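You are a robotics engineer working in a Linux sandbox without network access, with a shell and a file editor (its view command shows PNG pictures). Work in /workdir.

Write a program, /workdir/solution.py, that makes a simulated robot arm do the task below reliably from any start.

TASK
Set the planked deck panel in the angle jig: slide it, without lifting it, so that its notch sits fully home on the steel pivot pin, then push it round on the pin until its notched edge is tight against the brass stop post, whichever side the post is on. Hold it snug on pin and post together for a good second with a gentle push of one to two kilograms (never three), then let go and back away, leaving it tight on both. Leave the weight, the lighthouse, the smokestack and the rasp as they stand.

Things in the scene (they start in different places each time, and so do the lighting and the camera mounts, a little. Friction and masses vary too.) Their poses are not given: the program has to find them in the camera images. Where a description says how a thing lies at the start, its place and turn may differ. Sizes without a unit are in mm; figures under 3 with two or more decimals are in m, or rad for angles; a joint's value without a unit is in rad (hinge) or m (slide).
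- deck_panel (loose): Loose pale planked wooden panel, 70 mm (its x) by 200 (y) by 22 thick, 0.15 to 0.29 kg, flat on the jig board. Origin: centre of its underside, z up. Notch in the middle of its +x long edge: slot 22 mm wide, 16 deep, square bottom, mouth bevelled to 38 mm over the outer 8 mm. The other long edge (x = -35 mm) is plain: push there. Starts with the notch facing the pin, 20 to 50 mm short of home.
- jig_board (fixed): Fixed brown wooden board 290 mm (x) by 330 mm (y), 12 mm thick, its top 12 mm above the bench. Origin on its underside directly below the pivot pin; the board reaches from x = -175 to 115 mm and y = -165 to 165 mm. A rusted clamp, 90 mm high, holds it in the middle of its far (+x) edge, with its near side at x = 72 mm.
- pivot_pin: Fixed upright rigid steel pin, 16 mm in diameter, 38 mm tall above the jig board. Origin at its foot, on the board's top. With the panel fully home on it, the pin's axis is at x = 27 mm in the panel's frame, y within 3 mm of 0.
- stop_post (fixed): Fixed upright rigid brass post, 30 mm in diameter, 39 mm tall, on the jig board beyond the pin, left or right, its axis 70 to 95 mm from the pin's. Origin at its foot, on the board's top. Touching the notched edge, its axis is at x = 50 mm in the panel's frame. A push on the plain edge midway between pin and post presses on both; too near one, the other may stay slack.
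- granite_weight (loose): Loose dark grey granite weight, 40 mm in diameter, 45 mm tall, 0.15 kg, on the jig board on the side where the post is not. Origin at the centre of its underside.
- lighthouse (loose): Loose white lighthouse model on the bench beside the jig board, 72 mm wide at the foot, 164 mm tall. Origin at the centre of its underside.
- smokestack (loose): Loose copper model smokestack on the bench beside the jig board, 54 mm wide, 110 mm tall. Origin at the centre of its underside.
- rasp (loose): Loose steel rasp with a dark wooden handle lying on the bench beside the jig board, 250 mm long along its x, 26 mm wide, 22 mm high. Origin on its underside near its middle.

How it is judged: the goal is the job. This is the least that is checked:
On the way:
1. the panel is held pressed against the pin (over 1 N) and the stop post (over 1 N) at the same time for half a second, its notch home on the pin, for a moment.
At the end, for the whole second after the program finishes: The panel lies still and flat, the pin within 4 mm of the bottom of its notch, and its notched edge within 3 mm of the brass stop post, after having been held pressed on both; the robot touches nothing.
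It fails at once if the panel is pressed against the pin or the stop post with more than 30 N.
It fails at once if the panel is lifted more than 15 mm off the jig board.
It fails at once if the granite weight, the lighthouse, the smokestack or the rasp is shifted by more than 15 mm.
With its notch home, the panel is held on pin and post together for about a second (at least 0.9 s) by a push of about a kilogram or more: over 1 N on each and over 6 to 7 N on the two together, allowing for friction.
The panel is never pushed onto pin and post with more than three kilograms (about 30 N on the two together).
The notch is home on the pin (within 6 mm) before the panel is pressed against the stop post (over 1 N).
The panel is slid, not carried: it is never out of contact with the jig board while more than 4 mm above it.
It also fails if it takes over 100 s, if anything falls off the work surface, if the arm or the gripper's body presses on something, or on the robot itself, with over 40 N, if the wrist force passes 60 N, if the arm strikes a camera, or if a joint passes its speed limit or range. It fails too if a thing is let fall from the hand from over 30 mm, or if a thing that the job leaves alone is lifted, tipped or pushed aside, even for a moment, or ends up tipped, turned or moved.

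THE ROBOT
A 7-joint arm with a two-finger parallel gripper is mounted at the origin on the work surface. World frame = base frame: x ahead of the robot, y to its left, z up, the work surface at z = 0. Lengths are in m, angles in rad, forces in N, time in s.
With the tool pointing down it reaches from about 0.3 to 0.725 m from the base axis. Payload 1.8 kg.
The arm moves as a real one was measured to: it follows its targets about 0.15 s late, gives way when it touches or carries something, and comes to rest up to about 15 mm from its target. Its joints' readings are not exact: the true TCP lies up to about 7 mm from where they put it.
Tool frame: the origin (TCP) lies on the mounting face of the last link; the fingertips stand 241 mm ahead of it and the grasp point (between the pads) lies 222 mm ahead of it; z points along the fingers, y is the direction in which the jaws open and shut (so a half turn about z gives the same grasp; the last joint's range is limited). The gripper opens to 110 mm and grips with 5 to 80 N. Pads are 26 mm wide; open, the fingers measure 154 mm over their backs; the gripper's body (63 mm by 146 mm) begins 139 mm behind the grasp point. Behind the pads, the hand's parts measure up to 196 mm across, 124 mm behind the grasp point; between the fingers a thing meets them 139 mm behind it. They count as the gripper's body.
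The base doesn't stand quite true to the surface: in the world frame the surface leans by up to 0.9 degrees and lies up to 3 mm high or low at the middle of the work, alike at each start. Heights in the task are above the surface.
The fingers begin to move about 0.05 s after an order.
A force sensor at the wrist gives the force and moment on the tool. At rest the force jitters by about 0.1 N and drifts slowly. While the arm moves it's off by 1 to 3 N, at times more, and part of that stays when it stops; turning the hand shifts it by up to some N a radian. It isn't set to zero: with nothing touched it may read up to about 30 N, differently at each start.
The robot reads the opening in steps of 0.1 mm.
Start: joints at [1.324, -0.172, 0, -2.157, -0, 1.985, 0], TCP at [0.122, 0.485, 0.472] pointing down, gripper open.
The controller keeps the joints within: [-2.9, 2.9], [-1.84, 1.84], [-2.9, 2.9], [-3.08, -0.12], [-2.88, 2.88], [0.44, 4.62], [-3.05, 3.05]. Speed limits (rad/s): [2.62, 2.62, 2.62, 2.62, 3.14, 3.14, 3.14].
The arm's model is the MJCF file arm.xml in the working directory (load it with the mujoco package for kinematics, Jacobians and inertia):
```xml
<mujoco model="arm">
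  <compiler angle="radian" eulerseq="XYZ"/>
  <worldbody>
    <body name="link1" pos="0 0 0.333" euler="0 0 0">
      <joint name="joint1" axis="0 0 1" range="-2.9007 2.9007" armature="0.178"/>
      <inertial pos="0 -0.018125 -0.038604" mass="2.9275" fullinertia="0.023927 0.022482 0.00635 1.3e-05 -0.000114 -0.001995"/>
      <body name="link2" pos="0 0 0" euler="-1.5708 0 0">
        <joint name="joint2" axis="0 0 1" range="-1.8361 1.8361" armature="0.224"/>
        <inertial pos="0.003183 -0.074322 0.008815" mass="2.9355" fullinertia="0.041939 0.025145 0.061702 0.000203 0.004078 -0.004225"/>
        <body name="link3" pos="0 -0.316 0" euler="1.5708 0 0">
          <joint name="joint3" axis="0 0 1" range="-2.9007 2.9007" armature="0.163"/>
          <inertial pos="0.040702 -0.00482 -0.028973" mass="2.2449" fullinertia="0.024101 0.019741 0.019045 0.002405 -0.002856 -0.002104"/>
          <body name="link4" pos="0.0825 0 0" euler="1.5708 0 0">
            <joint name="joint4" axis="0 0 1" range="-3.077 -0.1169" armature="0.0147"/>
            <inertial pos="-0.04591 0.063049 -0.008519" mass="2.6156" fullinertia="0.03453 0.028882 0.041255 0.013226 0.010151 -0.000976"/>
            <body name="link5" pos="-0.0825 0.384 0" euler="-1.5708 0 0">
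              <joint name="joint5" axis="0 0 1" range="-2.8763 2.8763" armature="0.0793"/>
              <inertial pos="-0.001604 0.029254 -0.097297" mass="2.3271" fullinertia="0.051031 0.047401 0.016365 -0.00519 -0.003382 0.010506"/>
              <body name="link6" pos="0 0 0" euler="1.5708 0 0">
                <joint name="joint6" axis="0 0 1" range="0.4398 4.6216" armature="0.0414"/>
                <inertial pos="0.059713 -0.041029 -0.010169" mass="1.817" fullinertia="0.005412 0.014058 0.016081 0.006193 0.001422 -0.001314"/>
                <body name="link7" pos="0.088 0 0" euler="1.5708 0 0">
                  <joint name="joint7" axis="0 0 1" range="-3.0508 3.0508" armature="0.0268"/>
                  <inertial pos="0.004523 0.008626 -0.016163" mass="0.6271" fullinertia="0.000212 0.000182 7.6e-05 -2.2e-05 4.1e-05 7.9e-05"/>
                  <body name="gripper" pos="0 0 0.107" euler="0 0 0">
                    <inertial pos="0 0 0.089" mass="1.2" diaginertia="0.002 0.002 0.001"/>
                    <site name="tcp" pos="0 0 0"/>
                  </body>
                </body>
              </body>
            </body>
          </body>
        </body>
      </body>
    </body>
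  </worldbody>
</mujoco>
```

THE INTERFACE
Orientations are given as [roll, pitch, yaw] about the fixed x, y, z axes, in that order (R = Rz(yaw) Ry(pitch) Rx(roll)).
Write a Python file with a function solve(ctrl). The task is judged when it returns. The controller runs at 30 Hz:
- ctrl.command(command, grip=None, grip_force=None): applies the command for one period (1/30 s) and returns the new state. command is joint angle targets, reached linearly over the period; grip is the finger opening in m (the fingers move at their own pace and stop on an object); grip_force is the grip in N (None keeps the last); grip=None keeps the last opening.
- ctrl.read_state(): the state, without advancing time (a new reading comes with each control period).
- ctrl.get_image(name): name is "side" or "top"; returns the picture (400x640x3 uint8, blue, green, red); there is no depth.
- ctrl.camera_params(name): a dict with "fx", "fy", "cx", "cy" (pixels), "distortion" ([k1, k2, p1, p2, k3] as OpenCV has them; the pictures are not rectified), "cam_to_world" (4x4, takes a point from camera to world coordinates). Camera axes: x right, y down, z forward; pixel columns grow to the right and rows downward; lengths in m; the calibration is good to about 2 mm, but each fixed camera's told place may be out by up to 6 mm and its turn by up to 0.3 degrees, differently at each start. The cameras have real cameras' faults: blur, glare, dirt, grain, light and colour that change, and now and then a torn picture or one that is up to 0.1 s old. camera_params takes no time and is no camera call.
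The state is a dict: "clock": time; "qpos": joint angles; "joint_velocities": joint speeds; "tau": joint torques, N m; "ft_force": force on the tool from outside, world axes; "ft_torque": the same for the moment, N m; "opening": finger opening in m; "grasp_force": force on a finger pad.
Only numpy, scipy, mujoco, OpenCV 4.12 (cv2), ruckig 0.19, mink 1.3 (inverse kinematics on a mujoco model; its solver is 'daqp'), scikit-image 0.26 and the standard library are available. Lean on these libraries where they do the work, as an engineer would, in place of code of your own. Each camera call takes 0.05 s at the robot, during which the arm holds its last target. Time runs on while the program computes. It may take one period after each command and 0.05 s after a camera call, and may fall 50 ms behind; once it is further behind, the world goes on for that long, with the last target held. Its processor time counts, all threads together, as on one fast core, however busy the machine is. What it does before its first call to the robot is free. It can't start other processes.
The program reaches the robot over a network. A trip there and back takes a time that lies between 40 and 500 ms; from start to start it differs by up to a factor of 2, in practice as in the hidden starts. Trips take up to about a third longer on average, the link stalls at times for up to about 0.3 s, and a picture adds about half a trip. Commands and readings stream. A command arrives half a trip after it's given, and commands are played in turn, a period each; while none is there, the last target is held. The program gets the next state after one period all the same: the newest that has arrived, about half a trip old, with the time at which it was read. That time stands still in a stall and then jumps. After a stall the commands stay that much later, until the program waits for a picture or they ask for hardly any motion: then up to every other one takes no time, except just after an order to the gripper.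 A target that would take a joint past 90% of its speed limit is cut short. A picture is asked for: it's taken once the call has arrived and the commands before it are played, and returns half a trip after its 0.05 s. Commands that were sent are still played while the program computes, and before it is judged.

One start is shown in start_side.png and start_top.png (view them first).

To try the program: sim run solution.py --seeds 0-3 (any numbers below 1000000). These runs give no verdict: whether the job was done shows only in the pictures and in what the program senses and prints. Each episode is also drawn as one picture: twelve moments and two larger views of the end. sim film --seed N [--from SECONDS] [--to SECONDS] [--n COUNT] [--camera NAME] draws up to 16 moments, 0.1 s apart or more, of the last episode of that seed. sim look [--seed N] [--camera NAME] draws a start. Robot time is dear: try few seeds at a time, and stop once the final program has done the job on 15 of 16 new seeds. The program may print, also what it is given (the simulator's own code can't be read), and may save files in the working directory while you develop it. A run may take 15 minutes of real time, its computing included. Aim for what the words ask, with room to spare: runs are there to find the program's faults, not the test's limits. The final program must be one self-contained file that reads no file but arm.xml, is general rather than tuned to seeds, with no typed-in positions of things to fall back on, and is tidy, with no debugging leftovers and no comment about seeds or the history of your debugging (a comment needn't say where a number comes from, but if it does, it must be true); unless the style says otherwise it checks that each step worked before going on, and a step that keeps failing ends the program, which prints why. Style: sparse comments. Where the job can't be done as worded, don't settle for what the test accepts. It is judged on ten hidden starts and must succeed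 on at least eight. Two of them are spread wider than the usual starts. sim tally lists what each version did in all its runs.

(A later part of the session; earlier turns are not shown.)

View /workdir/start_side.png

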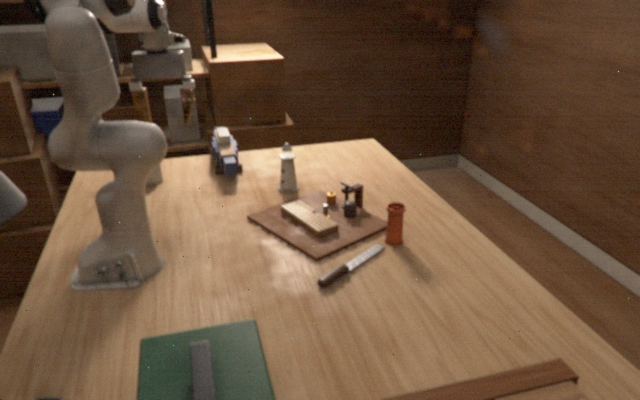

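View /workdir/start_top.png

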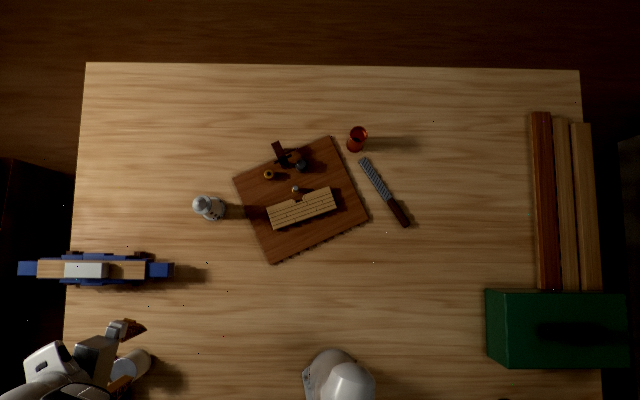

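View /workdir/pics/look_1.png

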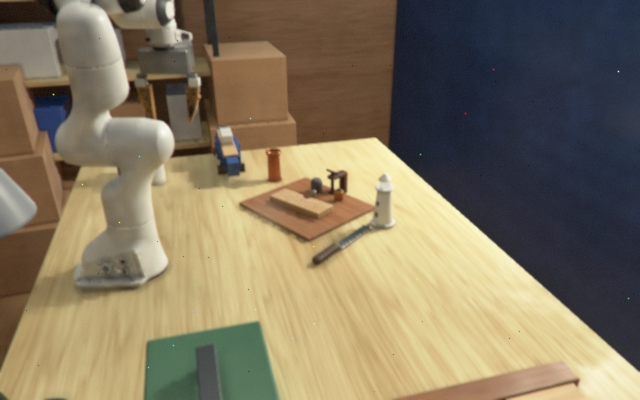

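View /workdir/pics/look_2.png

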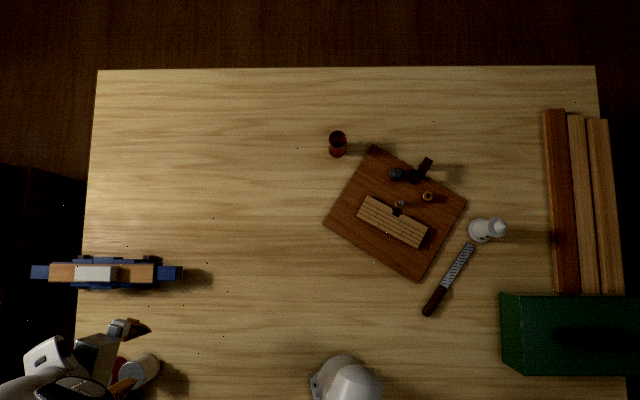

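```bash
cd /workdir; mkdir -p data; cat > grab.py <<'E'
import numpy as np, pickle, time, glob
def solve(ctrl):
    d={'cam':{n:ctrl.camera_params(n) for n in('top','side')},'top':[],'side':[]}
    s=ctrl.read_state(); t=[s['clock']]
    for i in range(4):
        for n in ('top','side'):
            d[n].append(ctrl.get_image(n)); t.append(ctrl.read_state()['clock'])
    d['state']=s
    name='data/g_%d.pkl'%int(time.time()*1e6%1e10+abs(s['ft_force'][0])*1e4)
    pickle.dump(d,open(name,'wb'))
    print(name,np.round(t,2)); print(s); print(d['cam'])
E
time sim run grab.py --seeds 0-1; ls data pics
```

```text
seed 0: ran (2.63 s)
  peaks (forces smoothed over 0.04 s; joint_speed as a share of its limit): {'wrist_N': 0.04, 'joint_speed': 0.0}
  printed:
    data/g_6180726904.pkl [0.   0.12 0.27 0.46 0.61 0.81 0.97 1.13 1.29]
    {'clock': 0.0, 'qpos': array([ 1.32398104e+00, -1.72788976e-01, -6.45913688e-05, -2.15955121e+00,
           -1.01796454e-07,  1.98536926e+00,  3.62133136e-05]), 'joint_velocities': array([-0.00118667, -0.00076132, -0.00124178, -0.00016096,  0.00048568,
            0.00182597,  0.00028475]), 'tau': array([  0.24954942, -27.27678664,   0.23075883,  25.53575294,
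             0.75155346,   2.75106193,   0.07585264]), 'ft_force': array([  7.1228345 ,  13.88199346, -23.26458008]), 'ft_torque': array([ 0.36815099, -0.44803621, -0.15602197]), 'grasp_force': 0.0, 'opening': 0.110522}
    {'top': {'fx': 386.4222222222222, 'fy': 386.5611111111111, 'cx': 321.1, 'cy': 199.57777777777778, 'distortion': array([ 8.700e-03, -5.664e-02, -3.500e-04,  8.000e-05,  3.764e-02]), 'cam_to_world': array([[ 0.01100527, -0.98818828,  0.15284897,  0.34612353],
           [-0.99993826, -0.01064133,  0.00319892,  0.03506011],
           [-0.00153462, -0.15287474, -0.98824438,  1.18247164],
           [ 0.        ,  0.        ,  0.        ,  1.        ]])}, 'side': {'fx': 507.00000000000006, 'fy': 507.00000000000006, 'cx': 324.61111111111114, 'cy': 216.16666666666666, 'distortion': array([-0.0055,  0.    ,  0.    ,  0.    ,  0.    ]), 'cam_to_world': array([[ 0.95538976, -0.14023513,  0.25993176,  0.14658536],
           [-0.29533959, -0.44699704,  0.84437443, -1.18937308],
           [-0.00222223, -0.88347482, -0.46847338,  0.71916325],
           [ 0.        ,  0.        ,  0.        ,  1.        ]])}}
seed 1: ran (3.06 s)
  peaks (forces smoothed over 0.04 s; joint_speed as a share of its limit): {'wrist_N': 0.04, 'joint_speed': 0.0}
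  printed:
    data/g_6179801891.pkl [0.   0.16 0.38 0.62 0.83 1.06 1.27 1.47 1.71]
    {'clock': 0.0, 'qpos': array([ 1.32400435e+00, -1.72767613e-01, -9.70995516e-05, -2.15957441e+00,
            6.48305622e-06,  1.98543092e+00, -9.86105253e-06]), 'joint_velocities': array([-0.00102217, -0.00034354,  0.00090452,  0.00081225,  0.00062689,
            0.00097205,  0.00060704]), 'tau': array([  0.25915236, -27.20533162,   0.26510987,  25.62081217,
             0.8152047 ,   2.77850567,   0.07473385]), 'ft_force': array([  2.12027739, -13.09728342,  -5.99539489]), 'ft_torque': array([-0.15359812,  0.03203246, -0.13620826]), 'grasp_force': 0.0, 'opening': 0.110522}
    {'top': {'fx': 386.4222222222222, 'fy': 386.5611111111111, 'cx': 321.1, 'cy': 199.57777777777778, 'distortion': array([ 8.700e-03, -5.664e-02, -3.500e-04,  8.000e-05,  3.764e-02]), 'cam_to_world': array([[ 0.01390852, -0.98744485,  0.1573506 ,  0.34569458],
           [-0.99960054, -0.01760311, -0.02211075,  0.05576833],
           [ 0.02460301, -0.15698022, -0.98729525,  1.16438998],
           [ 0.        ,  0.        ,  0.        ,  1.        ]])}, 'side': {'fx': 507.00000000000006, 'fy': 507.00000000000006, 'cx': 324.61111111111114, 'cy': 216.16666666666666, 'distortion': array([-0.0055,  0.    ,  0.    ,  0.    ,  0.    ]), 'cam_to_world': array([[ 0.96334158, -0.12004158,  0.23992294,  0.16311127],
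           [-0.2682452 , -0.44494605,  0.85443989, -1.19193098],
           [ 0.00418445, -0.88747565, -0.46083561,  0.71517405],
           [ 0.        ,  0.        ,  0.        ,  1.        ]])}}
2 run
data:
g_6179801891.pkl
g_6180726904.pkl

pics:
look_1.png
look_2.png

real	0m8.260s
user	0m0.045s
sys	0m0.011s
```

```bash
cd /workdir; sed -i 's/; print(s); print(d\[.cam.\])//; s/print(s); print(d\[.cam.\])//; s/range(4)/range(3)/' grab.py; mv data/g_6180726904.pkl data/s0.pkl; mv data/g_6179801891.pkl data/s1.pkl; sim run grab.py --seeds 2-15 > log; awk '/^seed/{s=$2; sub(":","",s)} /data\/g_/{print "mv "$1" data/s"s".pkl"}' log | sh; grep data log; ls data
cat > mont.py <<'E'
import pickle,cv2,numpy as np
def proj(c,P):
    T=np.linalg.inv(c['cam_to_world']);K=np.array([[c['fx'],0,c['cx']],[0,c['fy'],c['cy']],[0,0,1]])
    return cv2.projectPoints(np.array(P,float).reshape(-1,3),cv2.Rodrigues(T[:3,:3])[0],T[:3,3],K,np.array(c['distortion']))[0].reshape(-1,2)
if __name__=='__main__':
  for n in('top','side'):
    o=[]
    for s in range(16):
        d=pickle.load(open(f'data/s{s}.pkl','rb'));im=np.median(d[n],0).astype(np.uint8)
        u,v=proj(d['cam'][n],[.55,0,0])[0].astype(int)
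        o.append(cv2.resize(im[v-90:v+90,u-130:u+130],None,fx=1.8,fy=1.8,interpolation=cv2.INTER_CUBIC))
    cv2.imwrite(f'pics/m_{n}.png',np.vstack([np.hstack(o[i:i+4]) for i in range(0,16,4)]))
E
python mont.py
```

View /workdir/pics/m_top.png

View /workdir/pics/m_side.png

```text
    data/g_6198870994.pkl [0.   0.24 0.43 0.63 0.87 1.08 1.27]
    data/g_6200333736.pkl [0.   0.12 0.31 0.46 0.63 0.8  0.98]
    data/g_6200687938.pkl [0.   0.16 0.34 0.57 0.77 0.97 1.18]
    data/g_6200917339.pkl [0.   0.12 0.52 0.72 0.94 1.16 1.38]
    data/g_6206659657.pkl [0.   0.17 0.4  0.62 0.85 1.24 1.48]
    data/g_6207935710.pkl [0.   0.15 0.37 0.54 0.75 0.95 1.13]
    data/g_6208018560.pkl [0.   0.18 0.39 0.63 0.85 1.05 1.26]
    data/g_6208682347.pkl [0.   0.12 0.28 0.42 0.59 0.72 0.9 ]
    data/g_6214606745.pkl [0.   0.15 0.33 0.52 0.7  0.91 1.16]
    data/g_6216037763.pkl [0.   0.18 0.41 0.63 0.89 1.14 1.38]
    data/g_6215490512.pkl [0.   0.12 0.31 0.48 0.67 0.86 1.03]
    data/g_6216785132.pkl [0.   0.12 0.32 0.51 0.71 0.88 1.06]
    data/g_6221902516.pkl [0.   0.12 0.28 0.43 0.57 0.74 0.91]
    data/g_6222540459.pkl [0.   0.15 0.31 0.48 0.67 0.82 1.  ]
s0.pkl
s1.pkl
s10.pkl
s11.pkl
s12.pkl
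s13.pkl
s14.pkl
s15.pkl
s2.pkl
s3.pkl
s4.pkl
s5.pkl
s6.pkl
s7.pkl
s8.pkl
s9.pkl
```

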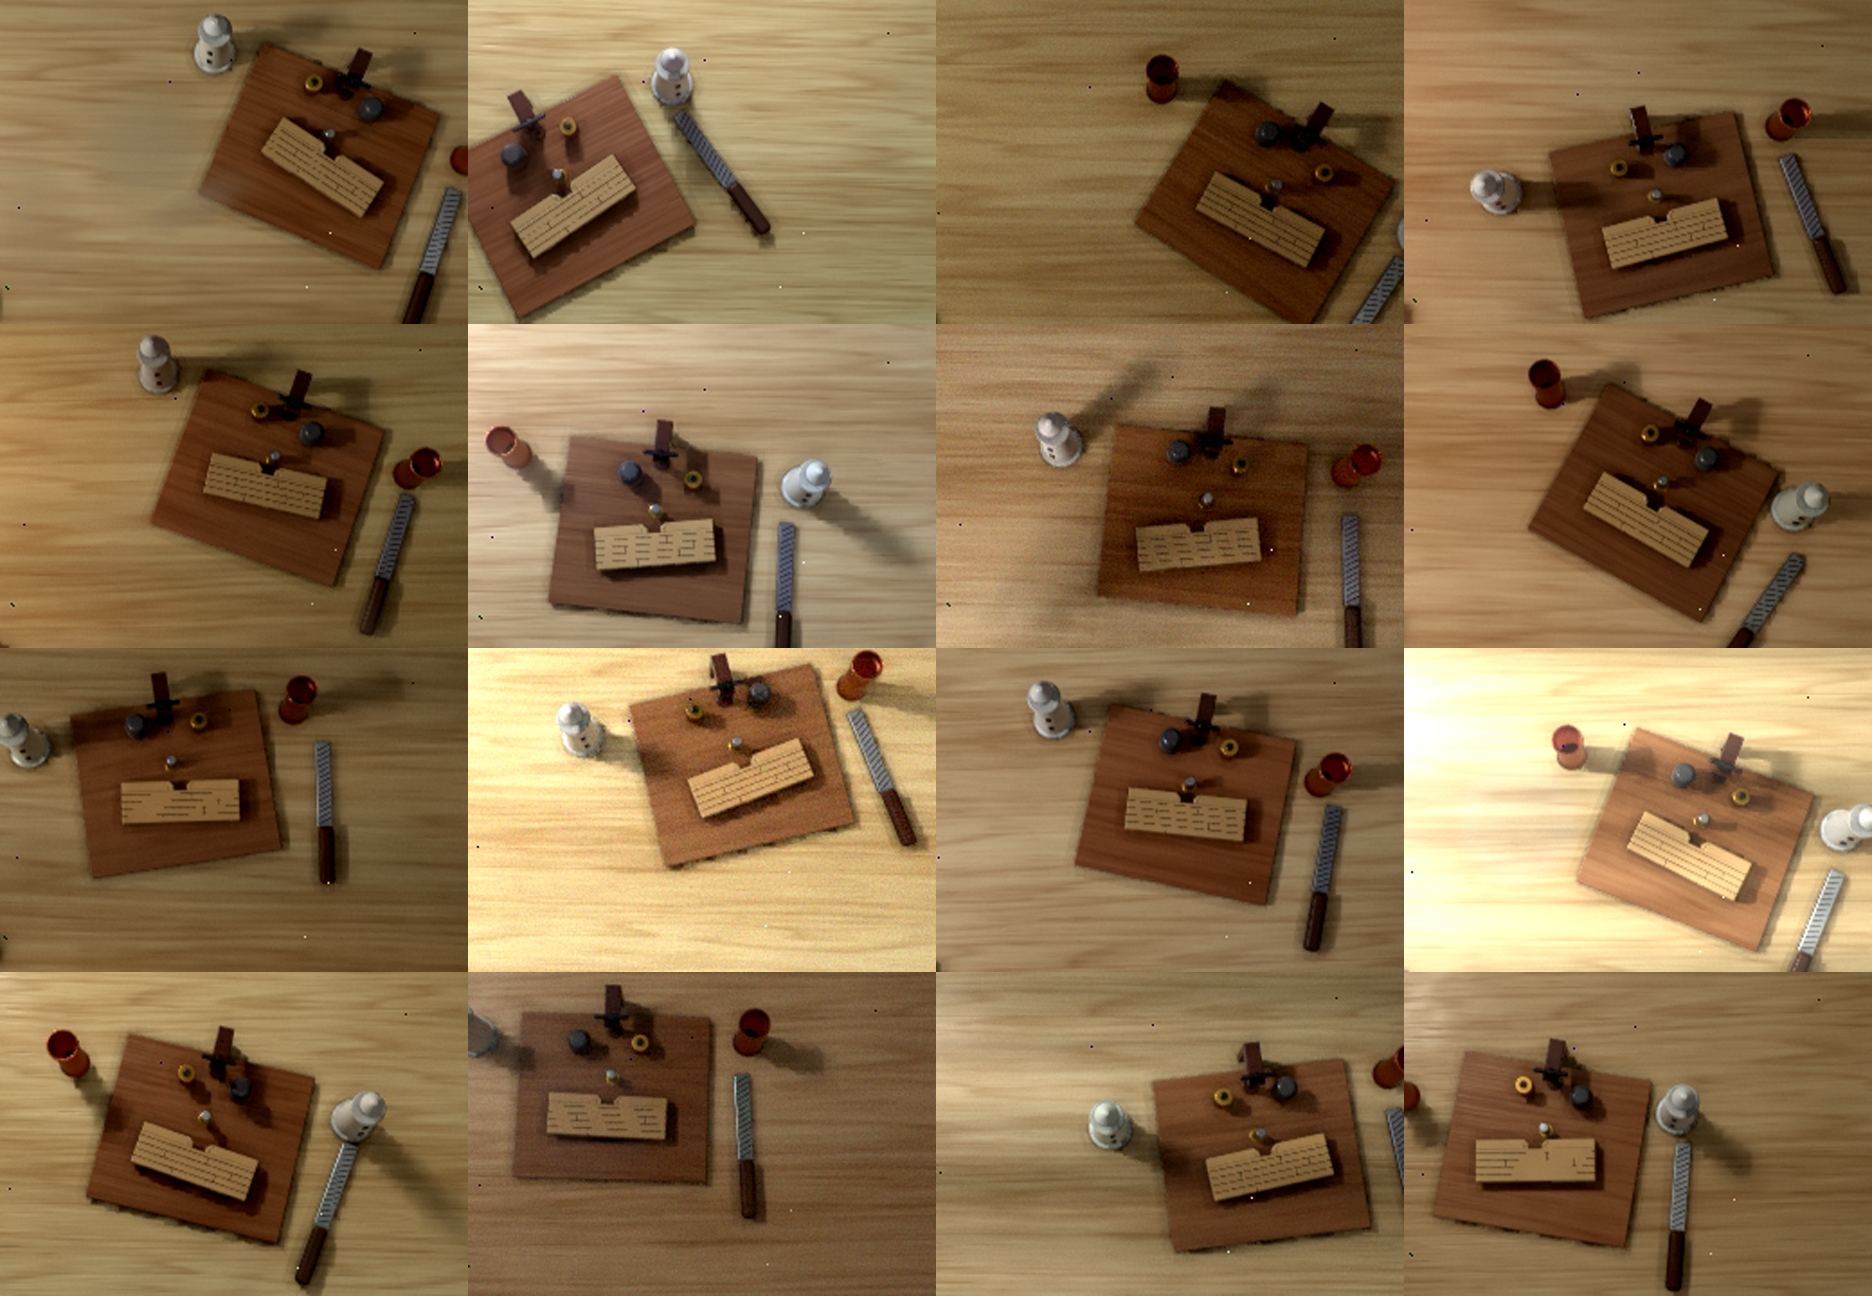

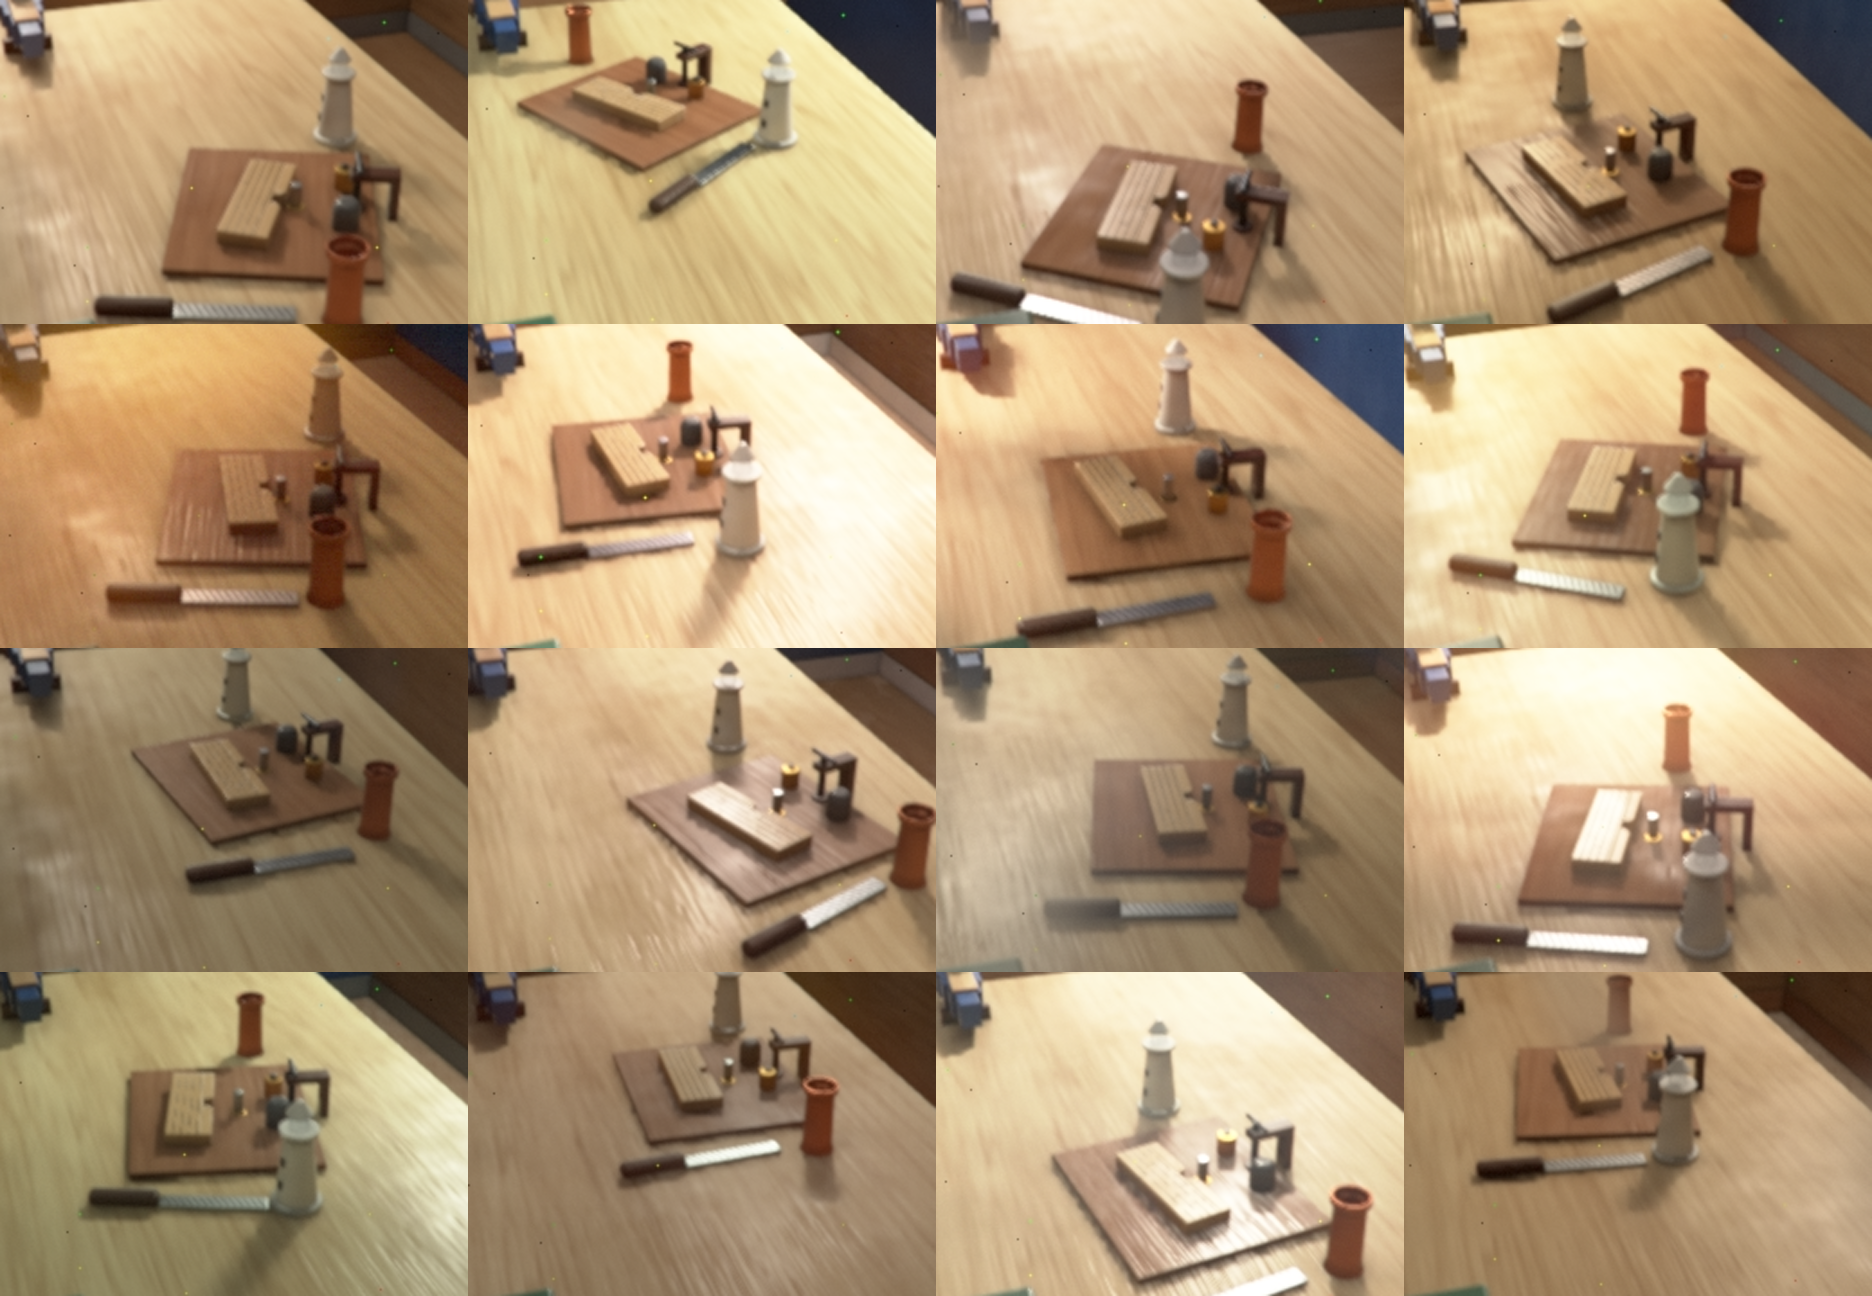

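```bash
cd /workdir; cat > vis.py <<'E'
import cv2
import numpy as np
from scipy.optimize import least_squares

BOARD_TOP = 0.012
BOARD_HALF = np.array([0.145, 0.165])
PIN_ON_BOARD = np.array([0.030, 0.0])
PANEL_TOP = BOARD_TOP + 0.022
PANEL_HALF = np.array([0.035, 0.100])
PIN_TOP = BOARD_TOP + 0.038
POST_TOP = BOARD_TOP + 0.039

class Failure(Exception):
    pass

def rot(a):
    return np.array([[np.cos(a), -np.sin(a)], [np.sin(a), np.cos(a)]])

def to_world(pose, p):
    return pose[:2] + np.asarray(p) @ rot(pose[2]).T

def to_local(pose, p):
    return (np.asarray(p) - pose[:2]) @ rot(pose[2])

class View:
    """A picture from the top camera, sampled at points on level planes."""

    def __init__(self, image, cam):
        self.image = image.astype(np.float32)
        self.cam = cam

    def sample(self, xy, z):
        cam = self.cam
        pose = np.asarray(cam["cam_to_world"])
        k1, k2, p1, p2, k3 = cam["distortion"]
        p = (np.dstack([xy, np.full(xy.shape[:2], z)]) - pose[:3, 3]) @ pose[:3, :3]
        x, y = p[..., 0] / p[..., 2], p[..., 1] / p[..., 2]
        r2 = x * x + y * y
        k = 1 + r2 * (k1 + r2 * (k2 + r2 * k3))
        u = cam["fx"] * (x * k + 2 * p1 * x * y + p2 * (r2 + 2 * x * x)) + cam["cx"]
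        v = cam["fy"] * (y * k + 2 * p2 * x * y + p1 * (r2 + 2 * y * y)) + cam["cy"]
        out = cv2.remap(self.image, u.astype(np.float32), v.astype(np.float32), cv2.INTER_CUBIC,
                        borderMode=cv2.BORDER_REPLICATE)
        return np.clip(out, 0, 255)

    def patch(self, pose, half, step, z):
        ax = np.arange(-round(half / step), round(half / step) + 1) * step
        xy = to_world(pose, np.dstack(np.meshgrid(ax, ax, indexing="ij")))
        return self.sample(xy, z), xy

def paleness(bgr):
    return np.log(bgr[..., 1] + 8)

def search_rectangle(view, centre, reach, yaws, half, z, sign, step):
    """Best pose of a rectangle paler (sign 1) or darker (sign -1) than its surroundings."""
    best = (-np.inf, None)
    nx, ny = np.round(half / step).astype(int)
    for yaw in yaws:
        bgr, xy = view.patch(np.r_[centre, yaw], reach + half.max(), step, z)
        f = cv2.GaussianBlur(sign * paleness(bgr), (0, 0), 0.8)
        gx = cv2.blur(np.clip(np.roll(f, -1, 0) - np.roll(f, 1, 0), -0.25, 0.25), (2 * ny + 1, 1))
        gy = cv2.blur(np.clip(np.roll(f, -1, 1) - np.roll(f, 1, 1), -0.25, 0.25), (1, 2 * nx + 1))
        sides = np.array([np.roll(gx, nx, 0), -np.roll(gx, -nx, 0), np.roll(gy, ny, 1), -np.roll(gy, -ny, 1)])
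        score = sides.mean(0) + sides.min(0)
        score[np.linalg.norm(xy - centre, axis=2) > reach] = -np.inf
        i = np.unravel_index(score.argmax(), score.shape)
        if score[i] > best[0]:
            best = (score[i], np.r_[xy[i], yaw])
    return best[1]

def fit_rectangle(view, pose, half, z, sign):
    """Refine a pose on the outline's edges; also returns the share of the outline found."""
    points, normals = [], []
    for axis in (0, 1):
        along = np.arange(0.007 - half[1 - axis], half[1 - axis] - 0.006, 0.004)
        for s in (-1, 1):
            n = np.eye(2)[axis] * s
            points += [n * half[axis] + np.eye(2)[1 - axis] * t for t in along]
            normals += [n] * len(along)
    points, normals = np.array(points), np.array(normals)
    for span in (0.010, 0.006, 0.005):
        offsets = np.arange(-span, span + 1e-6, 0.0005)
        xy = to_world(pose, points[:, None] + normals[:, None] * offsets[:, None])
        green = cv2.GaussianBlur(view.sample(xy, z)[..., 1], (9, 3), 1.5)
        edges = xy[np.arange(len(xy)), (-sign * np.gradient(green, axis=1)).argmax(1)]

        def residual(v):
            return ((to_local(v[:3], edges) - points) * normals).sum(1) - np.abs(normals) @ v[3:]

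        fit = least_squares(residual, np.r_[pose, 0, 0], loss="cauchy", f_scale=0.001, x_scale=[1, 1, 10, 1, 1])
        pose = fit.x[:3]
    return pose, np.mean(np.abs(fit.fun) < 0.002), fit.x[3:]
E
cat > tv.py <<'E'
import pickle,time
from vis import *
np.set_printoptions(precision=3,suppress=True,linewidth=200)
o=[]
for s in range(16):
    d=pickle.load(open(f'data/s{s}.pkl','rb'));v=View(np.median(d['top'],0),d['cam']['top'])
    t=time.process_time()
    b=search_rectangle(v,np.array([.53,0]),.33,np.radians(np.arange(-60,61,3)),BOARD_HALF,BOARD_TOP,-1,.005)
    b,qb,gb=fit_rectangle(v,b,BOARD_HALF,BOARD_TOP,-1)
    pin=to_world(b,PIN_ON_BOARD);J=np.r_[pin,b[2]]
    p=search_rectangle(v,to_world(J,[-.045,0]),.07,b[2]+np.radians(np.arange(-60,61,3)),PANEL_HALF,PANEL_TOP,1,.0025)
    p,qp,gp=fit_rectangle(v,p,PANEL_HALF,PANEL_TOP,1)
    print(s,J,round(qb,2),gb*1e3,'panel',np.degrees(p[2]-b[2]).round(1),round(qp,2),gp*1e3,'pin',to_local(p,pin)*1e3,round(time.process_time()-t,2))
    im,xy=v.patch(J,.115,.0005,PIN_TOP);im=np.ascontiguousarray(np.clip(im*170/np.percentile(im,95),0,255).astype(np.uint8)[::-1,::-1])
    cv2.circle(im,(230,230),16,(0,255,0),1);cv2.circle(im,(230,230),140,(0,255,0),1);cv2.circle(im,(230,230),190,(0,255,0),1)
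    o.append(im)
cv2.imwrite('pics/m.png',np.vstack([np.hstack(o[i:i+4]) for i in range(0,16,4)]))
E
python tv.py
```

View /workdir/pics/m.png

```text
0 [ 0.594 -0.156 -0.394] 0.88 [2.026 1.052] panel -10.4 0.93 [ 1.006 -0.033] pin [53.223 18.578] 0.41
1 [0.518 0.24  0.506] 0.88 [ 1.446 -0.049] panel 6.5 0.98 [-0.08  -0.516] pin [52.409 -6.45 ] 0.4
2 [ 0.506 -0.17  -0.566] 0.87 [2.853 1.378] panel 3.9 0.94 [ 0.26  -0.194] pin [61.006  0.513] 0.4
3 [ 0.492 -0.029  0.237] 0.94 [2.479 1.276] panel 2.2 0.95 [ 0.001 -0.077] pin [64.863 -5.897] 0.41
4 [ 0.596 -0.072 -0.371] 0.85 [1.389 0.339] panel 6.7 0.93 [-0.195 -0.86 ] pin [ 51.542 -10.211] 0.41
5 [ 0.506  0.076 -0.114] 0.83 [2.704 3.42 ] panel 10.7 0.94 [ 0.132 -0.65 ] pin [ 55.403 -11.172] 0.42
6 [ 0.528 -0.057 -0.085] 0.93 [1.867 1.257] panel 10.9 0.97 [ 0.299 -0.44 ] pin [ 73.927 -22.224] 0.41
7 [ 0.555 -0.039 -0.47 ] 0.87 [2.404 1.533] panel -1.3 0.94 [ 0.479 -0.442] pin [71.224  3.501] 0.4
8 [0.63  0.109 0.173] 0.96 [2.17  1.213] panel -6.9 0.93 [ 0.123 -0.034] pin [68.597 10.685] 0.41
9 [ 0.661 -0.059  0.245] 0.81 [2.688 3.093] panel 7.8 0.94 [0.285 0.614] pin [60.311 -4.324] 0.43
10 [ 0.594 -0.035 -0.247] 0.91 [1.951 0.366] panel 5.9 0.93 [ 0.012 -0.52 ] pin [55.049 -4.272] 0.45
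11 [ 0.53  -0.109 -0.376] 0.93 [0.574 0.996] panel -5.4 0.91 [-0.094 -0.514] pin [66.199  2.565] 0.44
12 [ 0.571  0.052 -0.228] 0.86 [3.338 0.851] panel -5.6 0.94 [ 0.063 -0.394] pin [71.227  4.612] 0.42
13 [ 0.649  0.154 -0.05 ] 0.85 [2.852 0.811] panel -1.2 0.97 [0.236 0.233] pin [67.557 -6.96 ] 0.44
14 [ 0.547 -0.149  0.128] 0.8 [2.708 2.999] panel 5.6 0.94 [0.088 0.687] pin [53.853 -0.738] 0.45
15 [ 0.561  0.159 -0.195] 0.88 [2.743 2.522] panel 10.1 0.94 [ 0.274 -0.014] pin [ 51.973 -17.415] 0.27
```

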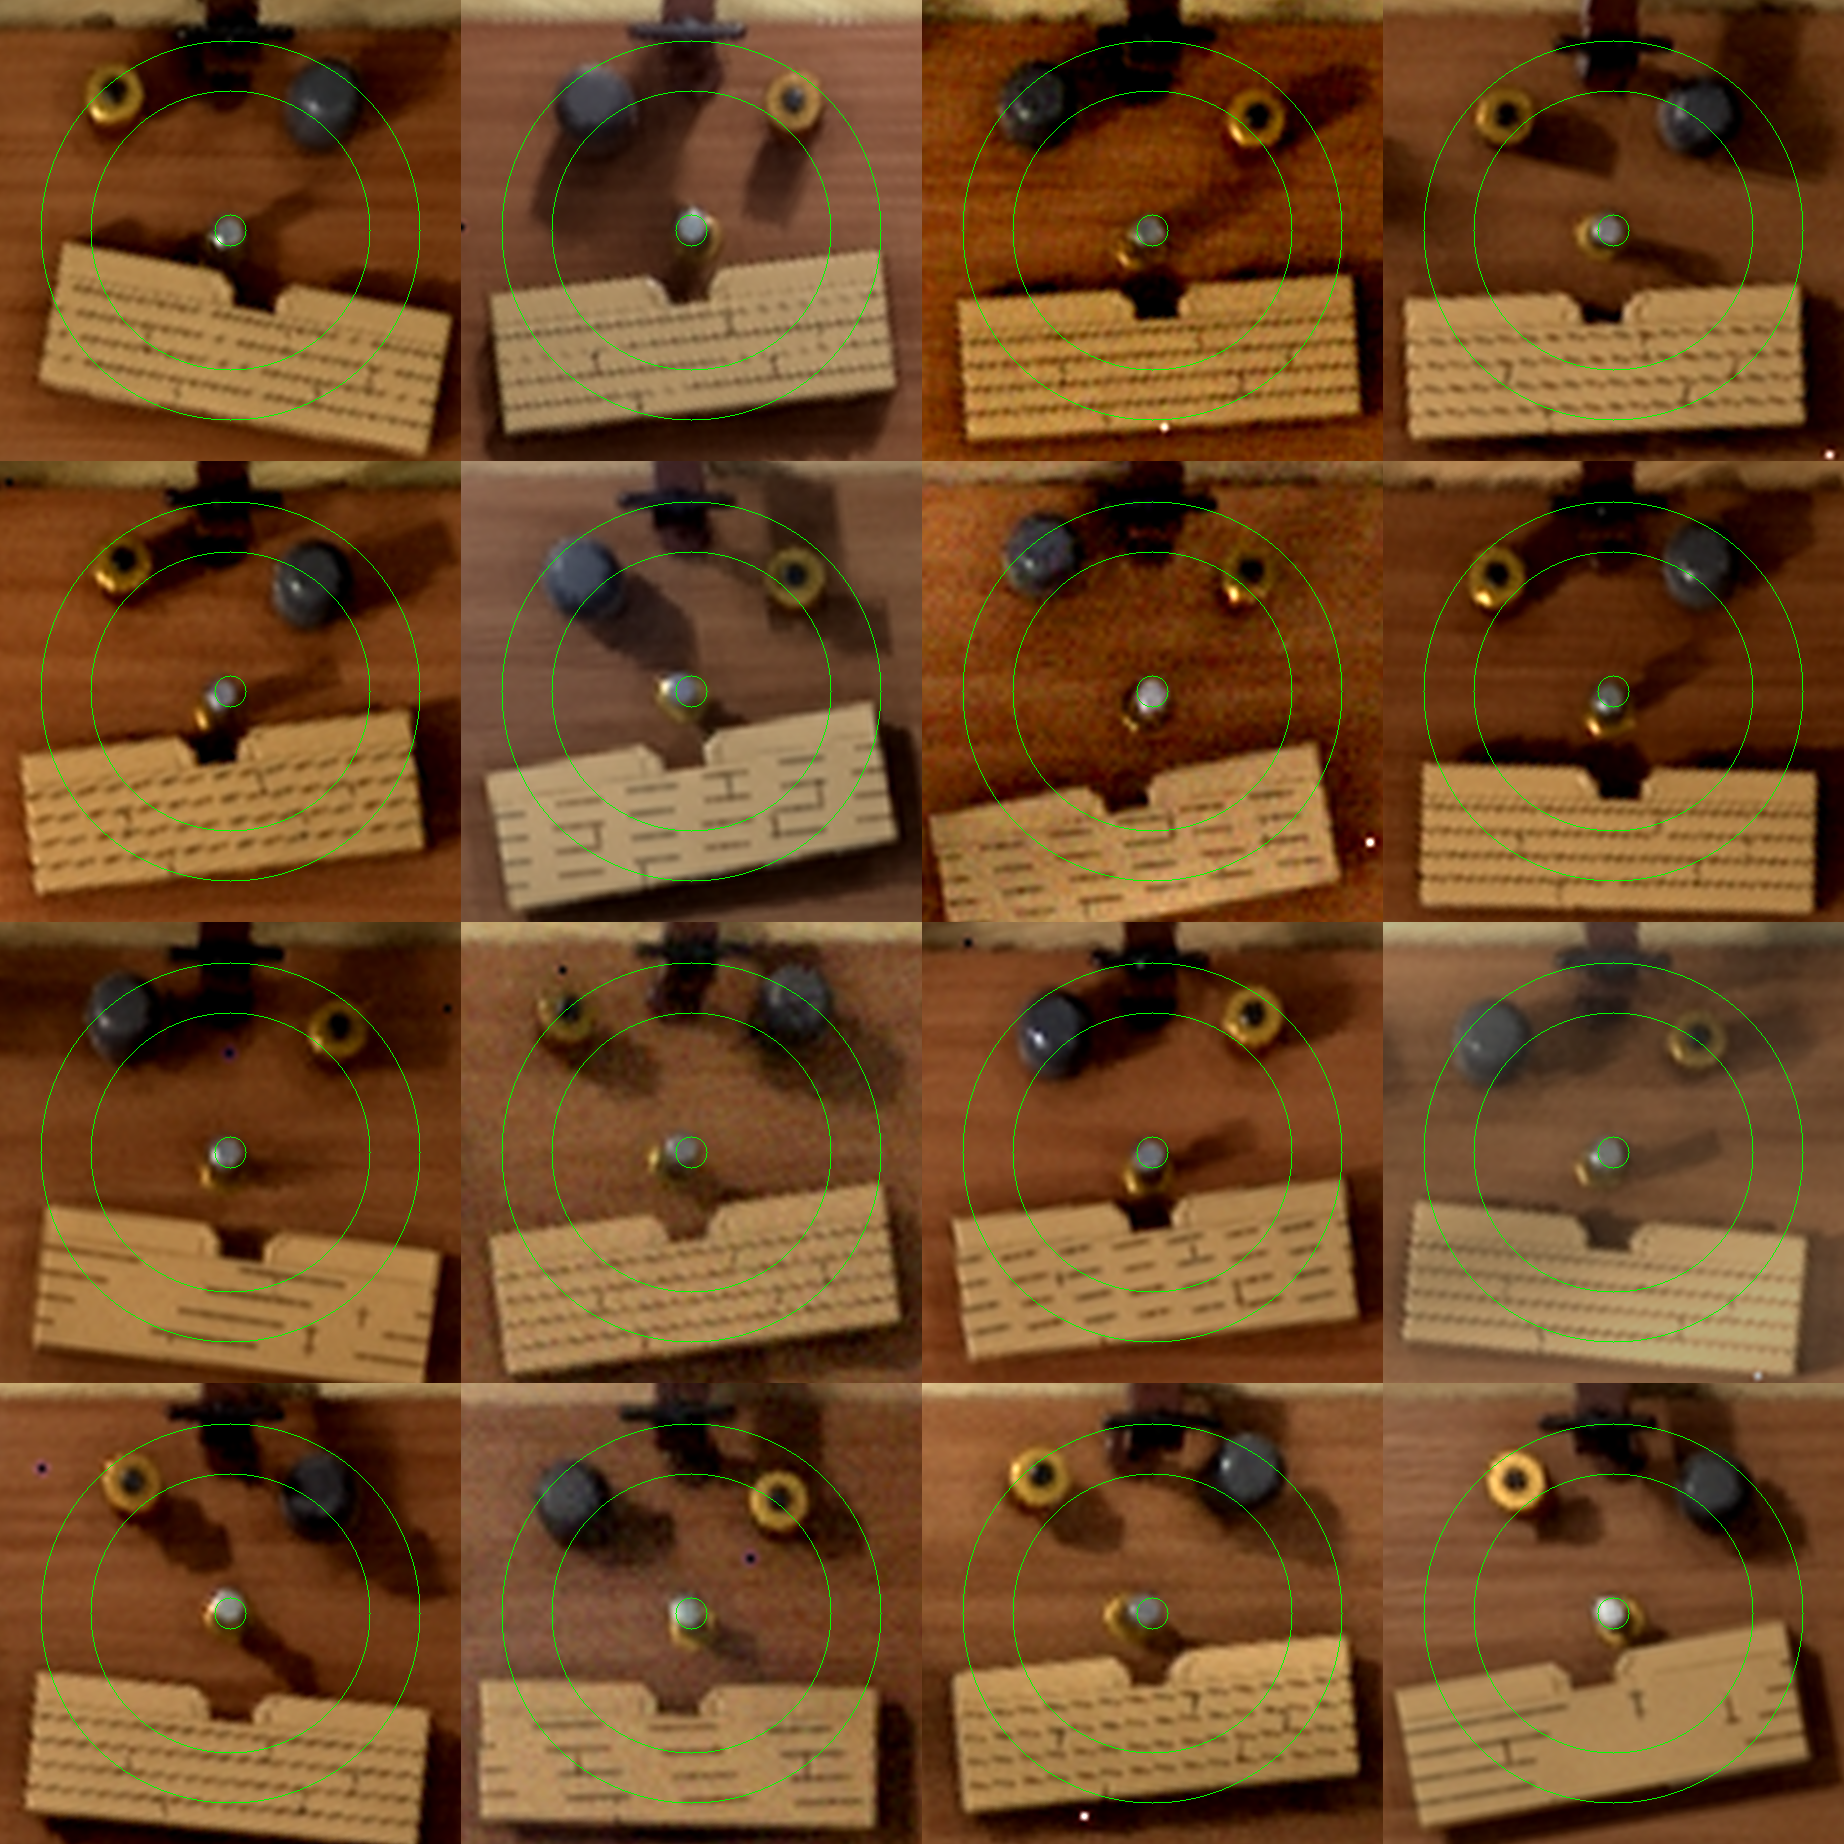

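```bash
cd /workdir; cat >> vis.py <<'E'

def ring_mean(f, inner, outer, step):
    n = int(outer / step) + 1
    r = np.hypot(*np.mgrid[-n:n + 1, -n:n + 1]) * step
    kernel = ((r >= inner) & (r <= outer)).astype(np.float32)
    return cv2.filter2D(f.astype(np.float32), -1, kernel / kernel.sum())

def peak(score, xy, allowed):
    i = np.unravel_index(np.where(allowed, score, -np.inf).argmax(), score.shape)
    return xy[i], score[i]

def find_pin(view, jig):
    step = 0.0005
    bgr, xy = view.patch(jig, 0.025, step, PIN_TOP)
    wood = np.median(bgr, axis=(0, 1))
    steel = bgr[..., 0] - 0.5 * bgr[..., 2] * wood[0] / wood[2]
    score = ring_mean(steel, 0, 0.007, step) - ring_mean(steel, 0.008, 0.012, step)
    return peak(score, xy, np.linalg.norm(xy - jig[:2], axis=2) < 0.006)

def find_post(view, jig):
    step = 0.001
    bgr, xy = view.patch(jig, 0.125, step, POST_TOP)
    local = to_local(jig, xy)
    radius = np.linalg.norm(local, axis=2)
    allowed = (radius > 0.064) & (radius < 0.101) & (local[..., 0] > 0.02) & (np.abs(local[..., 1]) > 0.02)
    wood = np.median(bgr[allowed], axis=0)
    # This colour axis is blind to grey and to the board's brown, lit or shaded.
    axis = np.cross(wood, np.ones(3))
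    brass = bgr @ (axis / axis[1]) / wood[1]
    ring = ring_mean(brass, 0.007, 0.014, step)
    score = ring - np.maximum(ring_mean(brass, 0.018, 0.024, step), ring_mean(brass, 0, 0.004, step))
    rough, strength = peak(score, xy, allowed)
    other=peak(score,xy,allowed&(np.linalg.norm(xy-rough,axis=2)>.02))[1]
    bgr, xy = view.patch(np.r_[rough, 0], 0.025, step / 2, POST_TOP)
    red = np.log(bgr[..., 2] + 8)
    screw = ring_mean(red, 0.007, 0.012, step / 2) - ring_mean(red, 0, 0.005, step / 2)
    return peak(screw, xy, np.linalg.norm(xy - rough, axis=2) < 0.006)[0], strength,other,rough
E
python - <<'E'
s=open('tv.py').read()
s=s.replace("    print(s,J","    pn,ps=find_pin(v,J);po,st,ot,ro=find_post(v,J);l=to_local(J,po);print(s,to_local(J,pn)*1e3,round(ps),l*1e3,round(np.hypot(*l)*1e3),round(st,3),round(ot,3),(ro-po)*1e3)\n    #print(s,J")
s=s.replace("    cv2.circle(im,(230,230),16","    for P,r in((pn,16),(po,30)):l=to_local(J,P)*2000;cv2.circle(im,(int(round(230-l[1])),int(round(230-l[0]))),r,(0,255,0),1)\n    im=im[:300]#")
open('tv.py','w').write(s)
E
python tv.py
cat > arm0.py <<'E'
import numpy as np, mujoco, pickle
from scipy.spatial.transform import Rotation
from vis import *
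M=mujoco.MjModel.from_xml_path('arm.xml');D=mujoco.MjData(M)
def fk(q):
    D.qpos[:]=q;mujoco.mj_kinematics(M,D);mujoco.mj_comPos(M,D)
    R=D.site_xmat[0].reshape(3,3).copy();return D.site_xpos[0]+R[:,2]*.241,R
def ik(q,p,yaw):
    q=q.copy();Rd=Rotation.from_euler('xyz',[np.pi,0,yaw]).as_matrix()
    for i in range(4):
        x,R=fk(q);Jp=np.zeros((3,7));Jr=np.zeros((3,7));mujoco.mj_jac(M,D,Jp,Jr,x,M.site_bodyid[0])
        J=np.vstack([Jp,Jr]);J[:,2]=0
        q+=np.linalg.pinv(J)@np.r_[p-x,Rotation.from_matrix(Rd@R.T).as_rotvec()]
    return q
E
cat > probe.py <<'E'
import sys;sys.path.insert(0,'.')
exec(open('vis.py').read());exec(open('arm0.py').read().replace('from vis import *',''))
def solve(ctrl):
    v=View(ctrl.get_image('top'),ctrl.camera_params('top'))
    b=search_rectangle(v,np.array([.53,0]),.33,np.radians(np.arange(-60,61,3)),BOARD_HALF,BOARD_TOP,-1,.005)
    b,qb,gb=fit_rectangle(v,b,BOARD_HALF,BOARD_TOP,-1)
    pin=to_world(b,PIN_ON_BOARD);J=np.r_[pin,b[2]]
    p=search_rectangle(v,to_world(J,[-.045,0]),.07,b[2]+np.radians(np.arange(-60,61,3)),PANEL_HALF,PANEL_TOP,1,.0025)
    p,qp,gp=fit_rectangle(v,p,PANEL_HALF,PANEL_TOP,1)
    L=[];S={'s':ctrl.read_state()};S['q']=S['s']['qpos'].copy();x,R=fk(S['q']);S['x']=np.r_[x,np.arctan2(R[1,0],R[0,0])]
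    print(S['x'],p,pin)
    def go(x,tag):
        S['x']=x;S['q']=ik(S['q'],x[:3],x[3]);s=S['s']=ctrl.command(S['q'],grip=.07,grip_force=60);L.append((tag,x.copy(),S['q'],s))
    def mv(x,T,tag):
        x0=S['x'].copy();n=int(T*30)
        for i in range(1,n+1):u=i/n;go(x0+(x-x0)*u**3*(10-15*u+6*u*u),tag)
    a=np.r_[to_world(p,[-.075,0]),.25,p[2]];mv(a,3,'m');a[2]=.06;mv(a,2,'m');mv(a,1,'rest')
    f0=S['s']['ft_force']
    for i in range(240):
        go(S['x']-[0,0,.01/30,0],'down')
        if S['s']['ft_force'][2]-f0[2]>7:break
    mv(S['x'],.7,'rest2');z=fk(S['s']['qpos'])[0][2]
    a=S['x'].copy();a[2]+=.016;mv(a,1,'up');mv(a,.7,'rest3');f0=S['s']['ft_force']
    ims=[ctrl.get_image(n) for n in('top','side')]
    d=to_local(p,pin)-[.027,0];d=rot(p[2])@d/np.linalg.norm(d)
    for i in range(400):
        go(S['x']+np.r_[d,0,0]*.008/30,'push')
        if -(S['s']['ft_force']-f0)[:2]@d>12:break
    mv(S['x'],1,'rest4');ims+=[ctrl.get_image(n) for n in('top','side')]
    mv(S['x']-np.r_[d,0,0]*.025,2,'back');mv(S['x'],.7,'rest5')
    pickle.dump((L,p,pin,ims),open('data/probe.pkl','wb'))
E
sim run probe.py --seeds 3
```

View /workdir/pics/m.png

```text
0 [-2.  2.] 60 [69.538 57.808] 90 0.389 0.109 [0.5 0. ]
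1 [ 3. -1.] 74 [ 64.126 -50.515] 82 0.261 0.042 [1. 0.]
2 [-0.5  2.5] 37 [ 57.07  -52.463] 78 0.796 0.169 [-1.5  1.5]
3 [0.5 3.5] 58 [57.514 53.118] 78 0.369 0.075 [0.5 0. ]
4 [-2.  5.] 54 [65.829 53.25 ] 85 0.366 0.113 [-0.5  1. ]
5 [2.  5.5] 64 [ 57.611 -51.937] 78 0.104 0.031 [-0.5  1. ]
6 [-3.  1.] 76 [ 60.449 -49.29 ] 78 0.273 0.107 [-2.5 -0.5]
7 [-4.  3.] 54 [58.118 58.007] 82 0.525 0.131 [-1.   0.5]
8 [-0.5  3. ] 66 [ 62.955 -54.516] 83 0.301 0.153 [-3.  0.]
9 [2.  5.5] 64 [71.091 60.181] 93 0.192 0.062 [-1.5  1.5]
10 [-2.  2.] 58 [ 69.214 -50.725] 86 0.437 0.09 [-1.  1.]
11 [-1.5  4. ] 69 [ 57.367 -42.93 ] 72 0.087 0.016 [0. 1.]
12 [4. 2.] 73 [65.626 48.4  ] 82 0.479 0.109 [0.5 0.5]
13 [1.  3.5] 59 [ 56.524 -44.475] 72 0.286 0.06 [-0.5  0.5]
14 [2.  4.5] 51 [69.24  54.952] 88 0.264 0.057 [-0.5  2. ]
15 [0.5 2.5] 96 [66.097 48.509] 82 0.417 0.067 [0.  0.5]
seed 3: ran (32.9 s, 0.25 s of it while the program computed)
  peaks (forces smoothed over 0.04 s; joint_speed as a share of its limit): {'wrist_N': 14.63, 'joint_speed': 0.44}
  printed:
    [0.12196597 0.48393618 0.23066823 1.32388319] [ 0.42768177 -0.04138992  0.2747492 ] [ 0.49176068 -0.02946484]
seed 3 drawn, picture: /workdir/pics/film_17_3.png
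1 run
```

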